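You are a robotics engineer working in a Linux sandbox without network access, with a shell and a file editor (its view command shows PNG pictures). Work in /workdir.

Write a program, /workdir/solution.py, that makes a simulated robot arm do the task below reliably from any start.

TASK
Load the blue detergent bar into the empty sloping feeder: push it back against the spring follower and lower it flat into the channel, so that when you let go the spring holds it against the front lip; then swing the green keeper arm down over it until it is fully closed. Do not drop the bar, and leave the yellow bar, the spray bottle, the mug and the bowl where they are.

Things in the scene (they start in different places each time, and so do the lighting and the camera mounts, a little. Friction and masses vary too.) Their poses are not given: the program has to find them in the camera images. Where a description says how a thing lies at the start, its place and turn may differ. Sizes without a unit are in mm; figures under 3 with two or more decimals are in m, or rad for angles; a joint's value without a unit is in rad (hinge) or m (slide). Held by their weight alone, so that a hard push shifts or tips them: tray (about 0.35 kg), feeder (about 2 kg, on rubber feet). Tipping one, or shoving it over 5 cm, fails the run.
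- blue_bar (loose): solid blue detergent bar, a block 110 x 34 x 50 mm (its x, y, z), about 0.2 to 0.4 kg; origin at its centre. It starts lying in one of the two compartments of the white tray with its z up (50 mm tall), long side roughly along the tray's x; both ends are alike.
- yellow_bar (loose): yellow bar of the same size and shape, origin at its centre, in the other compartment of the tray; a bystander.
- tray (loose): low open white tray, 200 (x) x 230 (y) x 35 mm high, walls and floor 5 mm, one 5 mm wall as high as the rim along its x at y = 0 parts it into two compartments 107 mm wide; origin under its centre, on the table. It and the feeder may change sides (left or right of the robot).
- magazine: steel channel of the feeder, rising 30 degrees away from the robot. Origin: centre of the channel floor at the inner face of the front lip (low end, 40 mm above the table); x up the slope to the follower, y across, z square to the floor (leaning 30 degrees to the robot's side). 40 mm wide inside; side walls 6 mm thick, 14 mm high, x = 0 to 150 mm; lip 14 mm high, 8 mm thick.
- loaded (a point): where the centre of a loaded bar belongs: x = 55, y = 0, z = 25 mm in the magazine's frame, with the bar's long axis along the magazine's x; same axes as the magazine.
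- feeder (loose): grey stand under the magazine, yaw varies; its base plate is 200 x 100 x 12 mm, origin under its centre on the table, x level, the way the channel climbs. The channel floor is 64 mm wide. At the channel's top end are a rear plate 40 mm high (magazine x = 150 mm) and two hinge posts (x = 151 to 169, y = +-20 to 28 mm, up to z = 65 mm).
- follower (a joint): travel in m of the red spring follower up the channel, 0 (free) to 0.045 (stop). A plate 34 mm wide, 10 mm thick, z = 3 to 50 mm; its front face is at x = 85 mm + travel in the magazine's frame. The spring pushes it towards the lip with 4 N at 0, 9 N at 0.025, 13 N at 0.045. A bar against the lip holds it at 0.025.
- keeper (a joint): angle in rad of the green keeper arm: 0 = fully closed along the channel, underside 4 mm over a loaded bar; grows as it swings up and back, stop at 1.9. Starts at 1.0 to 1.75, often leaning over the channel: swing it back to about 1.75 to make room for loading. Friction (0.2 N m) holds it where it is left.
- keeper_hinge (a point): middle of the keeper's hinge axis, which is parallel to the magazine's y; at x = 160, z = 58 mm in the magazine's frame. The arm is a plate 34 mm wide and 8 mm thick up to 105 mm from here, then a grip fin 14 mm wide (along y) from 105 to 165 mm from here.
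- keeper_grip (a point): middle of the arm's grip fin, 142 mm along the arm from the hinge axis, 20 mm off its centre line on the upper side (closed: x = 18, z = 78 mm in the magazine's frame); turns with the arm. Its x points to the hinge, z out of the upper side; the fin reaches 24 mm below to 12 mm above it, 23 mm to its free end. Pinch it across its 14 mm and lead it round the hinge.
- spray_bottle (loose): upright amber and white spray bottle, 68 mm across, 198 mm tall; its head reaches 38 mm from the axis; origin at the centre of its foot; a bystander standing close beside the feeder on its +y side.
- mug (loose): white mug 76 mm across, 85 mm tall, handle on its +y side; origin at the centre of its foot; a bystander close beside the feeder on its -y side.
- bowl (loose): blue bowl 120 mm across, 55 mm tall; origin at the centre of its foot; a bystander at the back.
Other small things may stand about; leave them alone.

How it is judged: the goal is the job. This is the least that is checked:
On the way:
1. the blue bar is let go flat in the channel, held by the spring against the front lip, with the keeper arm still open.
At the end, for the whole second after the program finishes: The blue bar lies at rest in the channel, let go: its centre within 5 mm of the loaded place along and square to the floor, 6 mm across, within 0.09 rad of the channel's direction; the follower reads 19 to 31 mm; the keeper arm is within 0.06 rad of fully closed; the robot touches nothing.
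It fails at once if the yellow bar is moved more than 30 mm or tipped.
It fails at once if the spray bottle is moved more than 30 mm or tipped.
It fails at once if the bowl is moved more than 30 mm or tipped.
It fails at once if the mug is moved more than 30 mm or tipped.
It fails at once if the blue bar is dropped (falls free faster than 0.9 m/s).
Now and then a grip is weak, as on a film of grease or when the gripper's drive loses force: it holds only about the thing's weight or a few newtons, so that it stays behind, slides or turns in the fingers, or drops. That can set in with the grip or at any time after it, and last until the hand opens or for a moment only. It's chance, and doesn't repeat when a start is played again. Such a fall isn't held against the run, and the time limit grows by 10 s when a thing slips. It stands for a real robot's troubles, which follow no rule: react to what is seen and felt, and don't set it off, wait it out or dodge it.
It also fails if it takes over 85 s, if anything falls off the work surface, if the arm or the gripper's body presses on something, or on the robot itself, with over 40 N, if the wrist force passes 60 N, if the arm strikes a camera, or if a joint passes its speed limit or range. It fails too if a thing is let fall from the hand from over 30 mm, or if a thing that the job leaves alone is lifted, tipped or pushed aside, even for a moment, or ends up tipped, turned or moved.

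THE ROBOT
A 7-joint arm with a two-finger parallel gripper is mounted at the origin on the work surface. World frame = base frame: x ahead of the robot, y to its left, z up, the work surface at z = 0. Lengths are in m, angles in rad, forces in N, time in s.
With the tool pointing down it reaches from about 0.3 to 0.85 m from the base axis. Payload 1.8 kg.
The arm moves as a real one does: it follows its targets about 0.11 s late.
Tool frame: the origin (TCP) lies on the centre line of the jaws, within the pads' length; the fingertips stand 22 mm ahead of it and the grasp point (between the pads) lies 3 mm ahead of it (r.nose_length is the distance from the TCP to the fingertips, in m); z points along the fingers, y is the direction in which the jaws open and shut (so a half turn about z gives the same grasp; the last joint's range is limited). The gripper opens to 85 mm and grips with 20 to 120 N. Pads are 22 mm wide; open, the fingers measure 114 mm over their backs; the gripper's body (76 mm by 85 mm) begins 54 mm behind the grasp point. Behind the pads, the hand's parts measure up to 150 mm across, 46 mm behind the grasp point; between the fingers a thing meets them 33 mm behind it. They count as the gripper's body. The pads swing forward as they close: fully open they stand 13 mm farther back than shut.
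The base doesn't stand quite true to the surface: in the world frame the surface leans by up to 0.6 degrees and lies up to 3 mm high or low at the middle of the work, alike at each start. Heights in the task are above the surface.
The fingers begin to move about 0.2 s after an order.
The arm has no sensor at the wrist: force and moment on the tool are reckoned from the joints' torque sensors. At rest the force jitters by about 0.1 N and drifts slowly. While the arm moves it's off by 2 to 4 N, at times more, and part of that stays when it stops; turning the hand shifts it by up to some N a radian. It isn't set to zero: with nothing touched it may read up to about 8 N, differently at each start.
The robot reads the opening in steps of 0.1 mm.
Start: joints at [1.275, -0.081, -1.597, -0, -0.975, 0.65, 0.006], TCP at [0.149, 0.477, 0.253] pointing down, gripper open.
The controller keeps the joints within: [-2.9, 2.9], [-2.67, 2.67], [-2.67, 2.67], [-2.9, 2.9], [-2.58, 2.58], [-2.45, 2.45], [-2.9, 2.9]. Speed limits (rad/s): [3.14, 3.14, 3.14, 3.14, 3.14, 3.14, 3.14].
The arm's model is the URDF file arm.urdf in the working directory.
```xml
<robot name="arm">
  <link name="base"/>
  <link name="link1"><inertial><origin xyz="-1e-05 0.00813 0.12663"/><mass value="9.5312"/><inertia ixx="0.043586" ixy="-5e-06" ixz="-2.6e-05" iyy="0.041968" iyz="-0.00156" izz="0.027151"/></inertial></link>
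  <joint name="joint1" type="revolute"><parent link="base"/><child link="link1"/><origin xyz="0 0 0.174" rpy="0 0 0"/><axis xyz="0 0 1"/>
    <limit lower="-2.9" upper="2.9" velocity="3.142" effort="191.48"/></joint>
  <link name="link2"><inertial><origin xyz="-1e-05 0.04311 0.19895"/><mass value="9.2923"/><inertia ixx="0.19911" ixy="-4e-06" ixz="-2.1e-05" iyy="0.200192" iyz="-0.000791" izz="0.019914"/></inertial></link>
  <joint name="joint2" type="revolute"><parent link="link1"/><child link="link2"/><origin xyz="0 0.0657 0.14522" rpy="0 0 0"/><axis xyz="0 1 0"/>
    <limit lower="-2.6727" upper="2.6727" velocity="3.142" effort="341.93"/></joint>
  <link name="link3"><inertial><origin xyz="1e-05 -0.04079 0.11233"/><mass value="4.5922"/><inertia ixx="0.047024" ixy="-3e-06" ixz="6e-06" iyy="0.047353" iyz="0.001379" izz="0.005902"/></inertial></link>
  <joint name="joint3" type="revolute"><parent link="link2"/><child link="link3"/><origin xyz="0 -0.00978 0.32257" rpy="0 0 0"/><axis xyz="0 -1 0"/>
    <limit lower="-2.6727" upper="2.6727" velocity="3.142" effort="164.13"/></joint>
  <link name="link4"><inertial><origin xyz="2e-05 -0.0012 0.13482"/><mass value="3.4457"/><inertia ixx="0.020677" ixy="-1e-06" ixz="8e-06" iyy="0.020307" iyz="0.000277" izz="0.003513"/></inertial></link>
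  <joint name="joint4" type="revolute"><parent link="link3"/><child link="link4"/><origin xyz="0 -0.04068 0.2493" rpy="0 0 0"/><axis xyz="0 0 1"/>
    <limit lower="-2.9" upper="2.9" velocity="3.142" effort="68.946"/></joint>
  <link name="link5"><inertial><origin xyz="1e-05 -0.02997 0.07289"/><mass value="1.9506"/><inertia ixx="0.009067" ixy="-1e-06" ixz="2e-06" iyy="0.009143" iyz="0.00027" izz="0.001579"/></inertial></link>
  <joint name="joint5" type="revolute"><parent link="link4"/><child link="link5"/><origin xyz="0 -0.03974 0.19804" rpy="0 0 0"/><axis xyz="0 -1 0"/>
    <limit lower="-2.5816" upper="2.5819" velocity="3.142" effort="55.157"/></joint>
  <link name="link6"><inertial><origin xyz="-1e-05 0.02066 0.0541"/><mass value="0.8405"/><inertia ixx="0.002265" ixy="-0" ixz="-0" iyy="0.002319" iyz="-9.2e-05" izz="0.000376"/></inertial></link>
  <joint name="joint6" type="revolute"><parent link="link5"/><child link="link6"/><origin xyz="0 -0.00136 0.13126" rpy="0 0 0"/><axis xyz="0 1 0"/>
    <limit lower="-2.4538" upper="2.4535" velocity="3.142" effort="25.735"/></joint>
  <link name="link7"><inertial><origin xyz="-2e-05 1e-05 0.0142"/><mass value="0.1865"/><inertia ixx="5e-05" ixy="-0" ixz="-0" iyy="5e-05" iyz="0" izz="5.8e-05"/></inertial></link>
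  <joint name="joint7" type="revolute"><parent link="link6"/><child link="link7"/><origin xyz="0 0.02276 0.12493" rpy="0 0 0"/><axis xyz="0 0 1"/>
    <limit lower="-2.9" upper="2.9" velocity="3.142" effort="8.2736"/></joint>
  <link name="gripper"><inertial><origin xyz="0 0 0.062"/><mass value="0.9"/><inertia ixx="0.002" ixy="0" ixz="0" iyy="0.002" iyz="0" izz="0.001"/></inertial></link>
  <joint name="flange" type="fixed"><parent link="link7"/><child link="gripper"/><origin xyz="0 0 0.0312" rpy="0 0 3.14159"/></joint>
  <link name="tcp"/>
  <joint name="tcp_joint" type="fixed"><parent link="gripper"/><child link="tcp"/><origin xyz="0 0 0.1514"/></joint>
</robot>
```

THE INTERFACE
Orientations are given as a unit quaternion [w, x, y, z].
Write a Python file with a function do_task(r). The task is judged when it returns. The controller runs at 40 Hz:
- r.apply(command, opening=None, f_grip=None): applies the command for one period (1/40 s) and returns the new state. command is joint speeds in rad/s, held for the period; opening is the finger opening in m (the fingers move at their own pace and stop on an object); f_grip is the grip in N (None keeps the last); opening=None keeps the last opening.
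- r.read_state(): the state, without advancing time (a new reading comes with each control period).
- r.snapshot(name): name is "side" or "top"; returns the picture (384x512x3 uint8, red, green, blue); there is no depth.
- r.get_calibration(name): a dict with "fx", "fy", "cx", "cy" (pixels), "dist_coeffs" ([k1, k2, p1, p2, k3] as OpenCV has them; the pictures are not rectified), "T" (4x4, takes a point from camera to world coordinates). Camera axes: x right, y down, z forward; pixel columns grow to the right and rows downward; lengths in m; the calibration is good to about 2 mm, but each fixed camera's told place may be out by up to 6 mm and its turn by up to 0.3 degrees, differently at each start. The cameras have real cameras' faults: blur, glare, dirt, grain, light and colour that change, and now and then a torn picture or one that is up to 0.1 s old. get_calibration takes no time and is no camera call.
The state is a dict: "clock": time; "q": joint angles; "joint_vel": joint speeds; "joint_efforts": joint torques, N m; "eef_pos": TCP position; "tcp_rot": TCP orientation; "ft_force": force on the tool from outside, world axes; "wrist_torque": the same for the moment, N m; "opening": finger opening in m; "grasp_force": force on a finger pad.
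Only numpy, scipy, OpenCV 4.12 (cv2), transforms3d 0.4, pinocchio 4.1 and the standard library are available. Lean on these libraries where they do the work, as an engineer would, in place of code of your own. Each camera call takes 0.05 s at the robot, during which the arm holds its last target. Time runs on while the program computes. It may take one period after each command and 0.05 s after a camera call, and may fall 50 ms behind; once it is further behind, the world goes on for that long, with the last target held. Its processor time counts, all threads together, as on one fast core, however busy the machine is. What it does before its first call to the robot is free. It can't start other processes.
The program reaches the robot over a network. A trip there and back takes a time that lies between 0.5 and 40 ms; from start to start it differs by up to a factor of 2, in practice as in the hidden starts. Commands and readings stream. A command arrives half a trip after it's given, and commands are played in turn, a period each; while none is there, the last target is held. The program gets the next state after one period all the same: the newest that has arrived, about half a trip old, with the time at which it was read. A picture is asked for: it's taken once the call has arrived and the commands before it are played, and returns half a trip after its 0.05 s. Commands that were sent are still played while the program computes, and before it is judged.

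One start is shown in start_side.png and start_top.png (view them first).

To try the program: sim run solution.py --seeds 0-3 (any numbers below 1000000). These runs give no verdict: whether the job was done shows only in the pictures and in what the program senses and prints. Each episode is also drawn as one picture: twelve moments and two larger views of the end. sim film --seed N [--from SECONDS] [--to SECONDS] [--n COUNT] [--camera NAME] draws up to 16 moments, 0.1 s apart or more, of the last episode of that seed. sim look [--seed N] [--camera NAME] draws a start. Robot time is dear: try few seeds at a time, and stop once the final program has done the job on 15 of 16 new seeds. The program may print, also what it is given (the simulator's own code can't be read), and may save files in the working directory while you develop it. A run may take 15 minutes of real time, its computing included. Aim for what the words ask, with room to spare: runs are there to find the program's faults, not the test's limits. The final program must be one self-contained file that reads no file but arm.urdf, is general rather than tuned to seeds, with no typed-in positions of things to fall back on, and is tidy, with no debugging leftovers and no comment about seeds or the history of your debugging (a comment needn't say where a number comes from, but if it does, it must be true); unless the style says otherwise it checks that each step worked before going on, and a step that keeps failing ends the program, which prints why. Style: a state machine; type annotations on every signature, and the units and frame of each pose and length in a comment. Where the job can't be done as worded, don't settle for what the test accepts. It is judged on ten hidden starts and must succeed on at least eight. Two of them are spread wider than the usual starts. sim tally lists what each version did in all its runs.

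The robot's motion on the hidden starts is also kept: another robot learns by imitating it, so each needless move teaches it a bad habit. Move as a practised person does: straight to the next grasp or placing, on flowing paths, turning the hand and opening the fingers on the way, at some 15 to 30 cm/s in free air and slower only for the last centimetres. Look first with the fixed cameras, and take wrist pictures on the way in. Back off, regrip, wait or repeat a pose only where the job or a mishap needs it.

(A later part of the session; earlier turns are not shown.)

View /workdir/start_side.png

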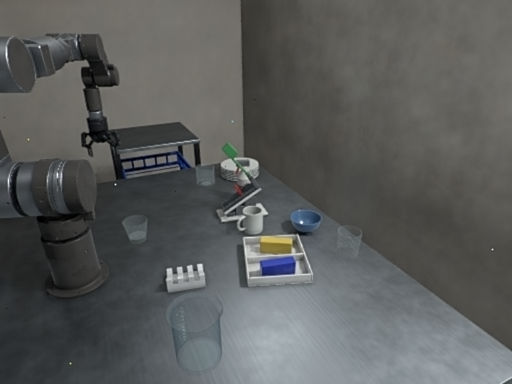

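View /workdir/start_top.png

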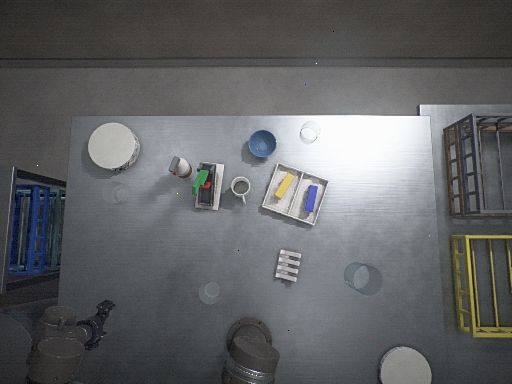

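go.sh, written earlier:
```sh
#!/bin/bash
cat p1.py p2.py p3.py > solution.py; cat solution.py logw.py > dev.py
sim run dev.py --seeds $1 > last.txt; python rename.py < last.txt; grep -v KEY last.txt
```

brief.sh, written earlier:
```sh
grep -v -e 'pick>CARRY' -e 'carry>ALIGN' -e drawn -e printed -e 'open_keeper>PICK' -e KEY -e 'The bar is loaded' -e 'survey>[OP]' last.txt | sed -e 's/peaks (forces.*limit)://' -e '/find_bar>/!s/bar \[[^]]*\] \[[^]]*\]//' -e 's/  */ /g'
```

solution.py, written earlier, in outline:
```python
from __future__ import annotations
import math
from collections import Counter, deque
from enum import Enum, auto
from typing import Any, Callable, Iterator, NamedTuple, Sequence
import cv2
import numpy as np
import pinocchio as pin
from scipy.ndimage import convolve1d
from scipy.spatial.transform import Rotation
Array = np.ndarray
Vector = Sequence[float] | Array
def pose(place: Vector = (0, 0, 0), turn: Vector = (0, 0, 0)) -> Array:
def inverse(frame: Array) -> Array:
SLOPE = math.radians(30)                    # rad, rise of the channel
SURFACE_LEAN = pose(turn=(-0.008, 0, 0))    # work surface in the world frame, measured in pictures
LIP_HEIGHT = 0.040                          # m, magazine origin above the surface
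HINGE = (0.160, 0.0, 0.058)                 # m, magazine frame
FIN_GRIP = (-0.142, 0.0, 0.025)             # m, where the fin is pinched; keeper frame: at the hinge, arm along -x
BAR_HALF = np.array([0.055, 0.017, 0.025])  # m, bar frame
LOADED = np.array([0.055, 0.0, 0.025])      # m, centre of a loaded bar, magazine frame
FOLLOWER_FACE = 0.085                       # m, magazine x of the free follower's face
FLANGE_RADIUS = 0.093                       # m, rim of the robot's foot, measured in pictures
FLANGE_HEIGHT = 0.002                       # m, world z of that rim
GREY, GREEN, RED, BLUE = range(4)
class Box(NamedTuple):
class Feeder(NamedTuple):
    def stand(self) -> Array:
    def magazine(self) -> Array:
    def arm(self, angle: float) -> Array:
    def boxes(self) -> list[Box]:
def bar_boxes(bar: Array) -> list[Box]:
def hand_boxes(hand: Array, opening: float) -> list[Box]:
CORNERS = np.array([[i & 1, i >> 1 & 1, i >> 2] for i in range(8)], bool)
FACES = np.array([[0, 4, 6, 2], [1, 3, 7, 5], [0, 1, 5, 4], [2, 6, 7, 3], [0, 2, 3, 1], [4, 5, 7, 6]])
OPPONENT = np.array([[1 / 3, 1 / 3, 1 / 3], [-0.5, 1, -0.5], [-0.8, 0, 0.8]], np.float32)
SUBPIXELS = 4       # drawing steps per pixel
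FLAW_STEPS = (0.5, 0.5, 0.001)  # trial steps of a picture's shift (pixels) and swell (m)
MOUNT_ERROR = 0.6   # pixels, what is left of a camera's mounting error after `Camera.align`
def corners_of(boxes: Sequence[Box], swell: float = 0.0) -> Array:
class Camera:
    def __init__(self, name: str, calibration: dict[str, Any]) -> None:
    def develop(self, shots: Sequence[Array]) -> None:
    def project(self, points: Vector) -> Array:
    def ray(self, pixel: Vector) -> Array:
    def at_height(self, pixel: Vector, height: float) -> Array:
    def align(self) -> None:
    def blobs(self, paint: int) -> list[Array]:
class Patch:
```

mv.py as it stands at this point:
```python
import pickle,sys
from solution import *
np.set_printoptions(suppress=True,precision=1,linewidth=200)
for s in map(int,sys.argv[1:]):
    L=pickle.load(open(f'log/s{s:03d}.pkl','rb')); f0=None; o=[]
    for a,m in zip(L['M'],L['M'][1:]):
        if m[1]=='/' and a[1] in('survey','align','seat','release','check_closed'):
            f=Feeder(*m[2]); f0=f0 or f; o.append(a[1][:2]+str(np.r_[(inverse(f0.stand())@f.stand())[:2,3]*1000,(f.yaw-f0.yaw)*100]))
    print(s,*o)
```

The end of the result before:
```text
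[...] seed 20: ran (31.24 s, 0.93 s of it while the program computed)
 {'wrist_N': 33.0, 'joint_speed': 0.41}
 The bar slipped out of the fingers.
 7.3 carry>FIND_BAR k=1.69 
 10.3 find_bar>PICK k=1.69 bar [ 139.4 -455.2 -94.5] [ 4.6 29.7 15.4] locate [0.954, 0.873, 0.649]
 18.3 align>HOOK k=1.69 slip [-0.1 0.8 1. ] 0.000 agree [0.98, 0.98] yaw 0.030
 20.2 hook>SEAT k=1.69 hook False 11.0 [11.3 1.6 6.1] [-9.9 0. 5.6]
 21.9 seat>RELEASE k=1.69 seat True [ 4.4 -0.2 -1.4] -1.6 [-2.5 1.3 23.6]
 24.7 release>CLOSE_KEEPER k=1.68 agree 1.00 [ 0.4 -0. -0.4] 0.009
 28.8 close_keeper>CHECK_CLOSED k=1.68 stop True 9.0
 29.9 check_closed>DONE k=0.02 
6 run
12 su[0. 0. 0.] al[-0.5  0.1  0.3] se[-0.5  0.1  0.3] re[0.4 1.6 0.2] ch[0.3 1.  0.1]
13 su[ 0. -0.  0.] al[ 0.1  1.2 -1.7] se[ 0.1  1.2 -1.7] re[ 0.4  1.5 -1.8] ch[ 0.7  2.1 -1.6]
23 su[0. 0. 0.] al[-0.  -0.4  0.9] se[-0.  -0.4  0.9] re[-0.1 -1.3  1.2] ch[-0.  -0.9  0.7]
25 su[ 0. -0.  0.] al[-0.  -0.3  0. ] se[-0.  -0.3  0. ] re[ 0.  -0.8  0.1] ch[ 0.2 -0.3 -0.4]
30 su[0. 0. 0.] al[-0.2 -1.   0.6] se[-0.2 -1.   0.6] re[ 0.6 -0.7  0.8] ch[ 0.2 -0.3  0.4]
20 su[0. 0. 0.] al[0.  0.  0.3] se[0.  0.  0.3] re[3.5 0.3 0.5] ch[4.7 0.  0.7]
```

```bash
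cd /workdir; ./go.sh 32-47 >/dev/null; bash brief.sh | cut -c1-170
```

```text
seed 32: ran (26.92 s, 0.83 s of it while the program computed)
 {'wrist_N': 29.14, 'joint_speed': 0.48}
 14.6 align>HOOK k=1.74 slip [ 4. 0.7 -1. ] 0.000 agree [0.97, 0.96] yaw -0.124
 16.4 hook>SEAT k=1.74 hook False 10.3 [10.5 0.1 5.9] [-8. -0. 5.1]
 17.7 seat>RELEASE k=1.74 seat True [ 1.4 -0.4 3.5] 2.9 [-8. -2.8 21.5]
 20.6 release>CLOSE_KEEPER k=1.73 agree 0.98 [ 2.9 -0. -0.7] -0.062
 24.4 close_keeper>CHECK_CLOSED k=1.73 stop True 2.0
 25.6 check_closed>DONE k=0.03 
seed 33: ran (28.07 s, 0.82 s of it while the program computed)
 {'wrist_N': 25.62, 'joint_speed': 0.47}
 15.5 align>HOOK k=1.76 slip [ 2.2 1.2 -0.6] -0.000 agree [0.96, 0.99] yaw -0.169
 17.4 hook>SEAT k=1.76 hook False 13.3 [10.7 1.5 6.3] [-12.2 -1.7 7.2]
 18.9 seat>RELEASE k=1.76 seat True [1.1 0.6 0.9] 0.4 [-11.6 0.1 20. ]
 21.7 release>CLOSE_KEEPER k=1.76 agree 0.96 [ 1.9 0. -2.6] 0.006
 25.6 close_keeper>CHECK_CLOSED k=1.76 stop True 1.3
 26.8 check_closed>DONE k=0.03 
seed 34: ran (28.07 s, 1.14 s of it while the program computed)
 {'wrist_N': 28.09, 'joint_speed': 0.41}
 15.7 align>HOOK k=1.76 slip [-1.8 -1.2 -1.3] 0.000 agree [0.97, 0.99] yaw 0.107
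 17.6 hook>SEAT k=1.76 hook False 11.3 [10.4 -0.8 6.2] [-10.8 1. 6.5]
 18.9 seat>RELEASE k=1.76 seat True [-0.8 2.3 3.1] 1.9 [-11.6 2.8 22.8]
 21.8 release>CLOSE_KEEPER k=1.77 agree 0.99 [-1.5 -0. 0.5] 0.022
 25.6 close_keeper>CHECK_CLOSED k=1.77 stop True 6.0
 26.8 check_closed>DONE k=0.01 
seed 35: ran (27.59 s, 0.87 s of it while the program computed)
 {'wrist_N': 27.41, 'joint_speed': 0.52}
 15.3 align>HOOK k=1.75 slip [-0.7 1.4 -0.9] -0.000 agree [0.96, 0.99] yaw 0.330
 17.2 hook>SEAT k=1.75 hook False 11.8 [10.6 -0.3 6. ] [-10.1 -0.6 4.3]
 18.4 seat>RELEASE k=1.75 seat True [ 1.9 -0.7 3.7] 3.2 [-7. -0.7 22.7]
 21.2 release>CLOSE_KEEPER k=1.75 agree 0.98 [ 2.6 0. -2.9] 0.032
 25.1 close_keeper>CHECK_CLOSED k=1.75 stop True 2.3
 26.3 check_closed>DONE k=0.03 
seed 36: ran (27.54 s, 0.97 s of it while the program computed)
 {'wrist_N': 27.58, 'joint_speed': 0.53}
 15.3 align>HOOK k=1.75 slip [-0.9 -1.8 -2.1] 0.000 agree [0.99, 0.99] yaw -0.062
 17.2 hook>SEAT k=1.75 hook False 11.9 [10.4 0.6 5.9] [-10.1 1.7 5.1]
 18.5 seat>RELEASE k=1.75 seat True [-0.5 1.8 3.3] 2.0 [-8.2 2.4 22.9]
 21.3 release>CLOSE_KEEPER k=1.73 agree 0.99 [-0.8 0. -1.8] -0.003
 25.1 close_keeper>CHECK_CLOSED k=1.73 stop True 1.2
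 26.2 check_closed>DONE k=0.02 
seed 37: ran (23.79 s, 0.82 s of it while the program computed)
 {'wrist_N': 31.91, 'joint_speed': 0.47}
 11.3 align>HOOK k=1.63 slip [ 1.4 -0.1 1.2] -0.000 agree [0.95, 0.97] yaw 0.150
 13.2 hook>SEAT k=1.63 hook False 12.9 [10.3 0.5 5.7] [-11.2 0.4 7. ]
 14.5 seat>RELEASE k=1.63 seat True [ 1.3 -0.6 2.4] 1.7 [-7.9 1.7 20.6]
 17.4 release>CLOSE_KEEPER k=1.61 agree 0.97 [ 5. 0. -1.6] -0.012
 21.3 close_keeper>CHECK_CLOSED k=1.61 stop True 3.8
 22.5 check_closed>DONE k=0.03 
seed 38: ran (27.64 s, 1.07 s of it while the program computed)
 {'wrist_N': 31.0, 'joint_speed': 0.43}
 15.3 align>HOOK k=1.74 slip [ 0.2 0.5 -0.2] 0.000 agree [0.96, 0.98] yaw 0.103
 17.2 hook>SEAT k=1.74 hook False 10.8 [10.2 -1.1 6.2] [-10. -0.2 7.4]
 18.6 seat>RELEASE k=1.74 seat True [0.2 2.8 2.1] 1.3 [-9.8 0.7 20.9]
 21.4 release>CLOSE_KEEPER k=1.76 agree 1.00 [-0.9 -0. 0.7] -0.016
 25.2 close_keeper>CHECK_CLOSED k=1.76 stop True 4.2
 26.3 check_closed>DONE k=0.00 
seed 39: ran (26.87 s, 0.82 s of it while the program computed)
 {'wrist_N': 25.75, 'joint_speed': 0.43}
 14.2 align>HOOK k=1.75 slip [ 1.9 -0.4 1.3] -0.000 agree [0.99, 0.97] yaw -0.135
 16.1 hook>SEAT k=1.75 hook False 11.8 [10.3 1.6 6.2] [-10.4 -0.5 8. ]
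 17.6 seat>RELEASE k=1.75 seat True [2. 0.5 1.8] 1.5 [-11.7 -0.2 20.8]
 20.4 release>CLOSE_KEEPER k=1.77 agree 0.95 [1.9 0. 6.8] -0.001
 24.4 close_keeper>CHECK_CLOSED k=1.77 stop True 6.8
 25.6 check_closed>DONE k=0.03 
seed 40: ran (26.34 s, 0.85 s of it while the program computed)
 {'wrist_N': 30.07, 'joint_speed': 0.39}
 13.8 align>HOOK k=1.75 slip [ 4.8 -1.2 1.5] -0.000 agree [0.97, 0.98] yaw -0.307
 15.7 hook>SEAT k=1.75 hook False 12.2 [10.1 2.1 6. ] [-10.4 -1.4 5.4]
 17.1 seat>RELEASE k=1.75 seat True [ 2.5 -0.3 2.5] 2.1 [-10. 0.5 21.6]
 19.9 release>CLOSE_KEEPER k=1.75 agree 0.96 [ 0.4 0. -0.3] -0.006
 23.9 close_keeper>CHECK_CLOSED k=1.75 stop True 4.8
 25.0 check_closed>DONE k=0.02 
seed 41: ran (28.52 s, 1.07 s of it while the program computed)
 {'wrist_N': 30.15, 'joint_speed': 0.41}
 15.8 align>HOOK k=1.73 slip [-0.5 -0.4 -0.5] 0.000 agree [0.98, 0.99] yaw 0.250
 17.7 hook>SEAT k=1.73 hook False 12.7 [10.2 -0.3 5.8] [-11.2 0.9 4.9]
 19.1 seat>RELEASE k=1.73 seat True [0.5 1.7 1.5] 0.6 [-10.7 -0.5 22.3]
 22.0 release>CLOSE_KEEPER k=1.74 agree 0.99 [-1.2 0. 0.8] 0.001
 26.0 close_keeper>CHECK_CLOSED k=1.74 stop True 2.4
 27.2 check_closed>DONE k=0.02 
seed 42: ran (29.67 s, 1.12 s of it while the program computed)
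 {'wrist_N': 29.2, 'joint_speed': 0.4}
 17.2 align>HOOK k=1.75 slip [-2.1 -1.7 -0.4] 0.000 agree [0.98, 0.98] yaw 0.147
 19.1 hook>SEAT k=1.75 hook False 12.8 [10. -1.3 5.8] [-10.9 -1. 5.9]
 20.4 seat>RELEASE k=1.75 seat True [0.5 2.8 2.9] 2.2 [-11.9 1.1 21.4]
 23.3 release>CLOSE_KEEPER k=1.76 agree 1.00 [-1.6 0. 1.2] 0.015
 27.1 close_keeper>CHECK_CLOSED k=1.76 stop True 5.0
 28.4 check_closed>DONE k=0.01 
seed 43: ran (29.27 s, 1.23 s of it while the program computed)
 {'wrist_N': 25.24, 'joint_speed': 0.36}
 16.6 align>HOOK k=1.75 slip [-0.4 0.8 -0.9] -0.000 agree [0.98, 0.97] yaw 0.228
 18.5 hook>SEAT k=1.75 hook False 11.3 [ 9.8 -2.8 6.3] [-9.1 -0.9 5.8]
 20.0 seat>RELEASE k=1.75 seat True [ 2.2 -0.4 1.6] 1.3 [-10.2 -0.5 21. ]
 22.9 release>CLOSE_KEEPER k=1.75 agree 0.99 [-0.4 -0. 0.4] -0.030
 26.8 close_keeper>CHECK_CLOSED k=1.75 stop True 4.3
 28.0 check_closed>DONE k=0.02 
seed 44: ran (30.47 s, 1.33 s of it while the program computed)
 {'wrist_N': 24.15, 'joint_speed': 0.36}
 17.9 align>HOOK k=1.77 slip [1. 1.3 0.4] 0.000 agree [0.99, 0.97] yaw 0.332
 19.9 hook>SEAT k=1.77 hook False 12.1 [10.1 -1.8 6.4] [-11.1 0.2 3.3]
 21.3 seat>RELEASE k=1.77 seat True [2. 0.8 3.3] 3.0 [-9.4 0.1 20.5]
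 24.2 release>CLOSE_KEEPER k=1.78 agree 0.97 [1.9 0. 0.8] -0.045
 28.0 close_keeper>CHECK_CLOSED k=1.78 stop True 2.5
 29.2 check_closed>DONE k=0.02 
seed 45: ran (30.05 s, 1.2 s of it while the program computed)
 {'wrist_N': 24.21, 'joint_speed': 0.41}
 17.5 align>HOOK k=1.75 slip [ 0.5 0.8 -0.4] 0.000 agree [0.97, 0.98] yaw 0.219
 19.4 hook>SEAT k=1.75 hook False 10.7 [10.1 -1.3 5.9] [-10.3 -0.3 7.1]
 20.9 seat>RELEASE k=1.75 seat True [1.1 0.9 1.7] 1.2 [-9.3 1.4 21.1]
 23.8 release>CLOSE_KEEPER k=1.76 agree 0.94 [-3.6 0. -0.2] 0.030
 27.5 close_keeper>CHECK_CLOSED k=1.76 stop True 2.2
 28.7 check_closed>DONE k=0.03 
seed 46: ran (31.02 s, 1.17 s of it while the program computed)
 {'wrist_N': 29.0, 'joint_speed': 0.41}
 18.0 align>HOOK k=1.73 slip [ 0.5 1.4 -0.9] -0.000 agree [0.95, 0.99] yaw 0.098
 19.9 hook>SEAT k=1.73 hook False 12.0 [10.2 -0.6 5.7] [-10.7 0.4 5.9]
 21.4 seat>RELEASE k=1.73 seat True [0.7 2.1 0.7] -0.1 [-10.1 -0.8 22.8]
 24.4 release>CLOSE_KEEPER k=1.73 agree 0.99 [-0. -0. 1.9] -0.023
 28.5 close_keeper>CHECK_CLOSED k=1.73 stop True 4.0
 29.7 check_closed>DONE k=0.01 
seed 47: ran (51.73 s, 2.38 s of it while the program computed)
 {'wrist_N': 25.17, 'joint_speed': 0.41}
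 The feeder or the blue bar does not match the pictures.
 1.0 survey>SURVEY k=1.94 
 11.0 align>HOOK k=1.68 slip [ 0.1 -0.2 2.1] -0.000 agree [0.97, 0.94] yaw -0.269
 The bar's near end came down on a wall or the lip.
 The bar's near end came down on a wall or the lip.
 The bar's near end came down on a wall or the lip.
 16.6 hook>WITHDRAW k=1.68 hook True 8.0 [11.2 -0.4 7.9] [-8.6 3.1 18.2] hook True 9.4 [13.4 -2.7 7.9] [-8.4 1.7 18.7] hook True 8.2 [11.5 4.2 8. ] [-8.8 -0. 17.2]
 17.9 withdraw>ALIGN k=1.68 
 18.7 align>HOOK k=1.69 slip [-0.1 -0.3 2.9] 0.000 agree [0.97, 0.94] yaw -0.269
 The bar's near end came down on a wall or the lip.
 The bar's near end came down on a wall or the lip.
 The bar's near end came down on a wall or the lip.
 24.1 hook>WITHDRAW k=1.69 hook True 7.1 [ 8.7 -0.2 8. ] [-6.9 0.3 21.2] hook True 8.9 [11.2 -1.8 8.6] [-7.8 3. 20. ] hook True 8.8 [11.3 3.8 8.8] [-6.9 -1.1 19.4]
 25.5 withdraw>ALIGN k=1.69 
 The bar does not sit firmly in the fingers.
 26.4 align>REGRIP k=1.69 slip [ 0.1 -0.2 3.2] 0.000 agree [0.97, 0.94] yaw -0.267
 31.3 regrip>FIND_BAR k=1.69 
 34.9 find_bar>PICK k=1.69 bar [-80.4 406.1 37.7] [14.9 27.5 53.7] locate [0.962, 0.861, 0.81]
 43.3 align>HOOK k=1.68 slip [-0.2 -0. 2.1] -0.000 agree [0.97, 0.94] yaw -0.264
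 The bar's near end came down on a wall or the lip.
 The bar's near end came down on a wall or the lip.
 The bar's near end came down on a wall or the lip.
 49.0 hook>WITHDRAW k=1.68 hook True 8.7 [11.3 -1. 7.6] [-8.8 -0.2 18.5] hook True 9.5 [13.3 -2.8 7.8] [-8.6 1.2 17.7] hook True 9.5 [11.6 2.7 7.6] [-8.5 -1.3 19.8]
 50.3 withdraw>ALIGN k=1.68 
 Giving up: ALIGN was tried 4 times without getting on.
16 run
```

```bash
cd /workdir; sed -i "s/f=Feeder(\*m\[2\])/f=Feeder(*m[2])/; s/if j==0:/if k==0:/" ov.py; python ov.py 47; python mv.py 47; cat > t13.py <<'E'
import pickle,sys,solution
from solution import *
np.set_printoptions(suppress=True,precision=3,linewidth=200)
s=int(sys.argv[1]); L=pickle.load(open(f'log/s{s:03d}.pkl','rb')); G={}
for k,n,im in L['I']: G.setdefault(k,{}).setdefault(n,[]).append(im)
T=[]
for a in range(0,len(G[0]['top']),3):
    cams=[Camera(n,L['cal'][n]) for n in('top','side')]; m=[c.matrix[:2,2].copy() for c in cams]
    for c in cams: c.develop(G[0][c.name][a:a+3]); c.align()
    print('align',[c.matrix[:2,2]-x for c,x in zip(cams,m)], sighting(cams,GREEN)[1])
    f=find_feeder(cams); print(np.array(f),[c.matrix[:2,2]-x for c,x in zip(cams,m)],[agreement(c,f.boxes(),GREEN) for c in cams])
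    for c in cams:
        u,v=c.project((f.magazine()@[.1,0,.06,1])[:3])[0].astype(int); w=36 if c.name=='top' else 50; Z=470/(2*w)
        a=(c.picture@np.linalg.inv(OPPONENT).T)[v-w:v+w,u-w:u+w,::-1]; a=cv2.resize((255*np.clip(a/np.percentile(a,99),0,1)**.7).astype('uint8'),(470,470),interpolation=cv2.INTER_CUBIC)
        B=f.boxes()
        for P in corners_of([b for b in B if b.paint or b.layer in(0,2)]):
            for p in((c.project(P)-(u-w,v-w)+.5)*Z).astype(int): cv2.circle(a,tuple(map(int,p)),2,(255,0,255),-1)
        T.append(a)
cv2.imwrite('/tmp/b.png',np.hstack(T))
E
python t13.py 47
```

View /tmp/a.png

View /tmp/b.png

```text
47 su[ 0. -0.  0.] su[35.6 -3.6  4.7] al[35.3 -4.3  6. ] al[35.1 -4.2  6. ] al[35.1 -4.3  6.2] al[35.  -4.7  6.5]
align [array([-2. , -1.2]), array([0.4, 0. ])] [ 0.636 -0.162  0.297]
[ 0.529 -0.137 -0.001 -0.329  1.944  0.   ] [array([-2.775, -0.705]), array([1.027, 0.764])] [0.6357040405273438, 0.7733104228973389]
align [array([-2. , -1.2]), array([ 0.6, -0.2])] [ 0.636 -0.162  0.297]
[ 0.548 -0.142  0.    -0.359  1.783  0.   ] [array([-2.122, -1.611]), array([0.326, 0.257])] [0.6889009475708008, 0.8375301957130432]
```

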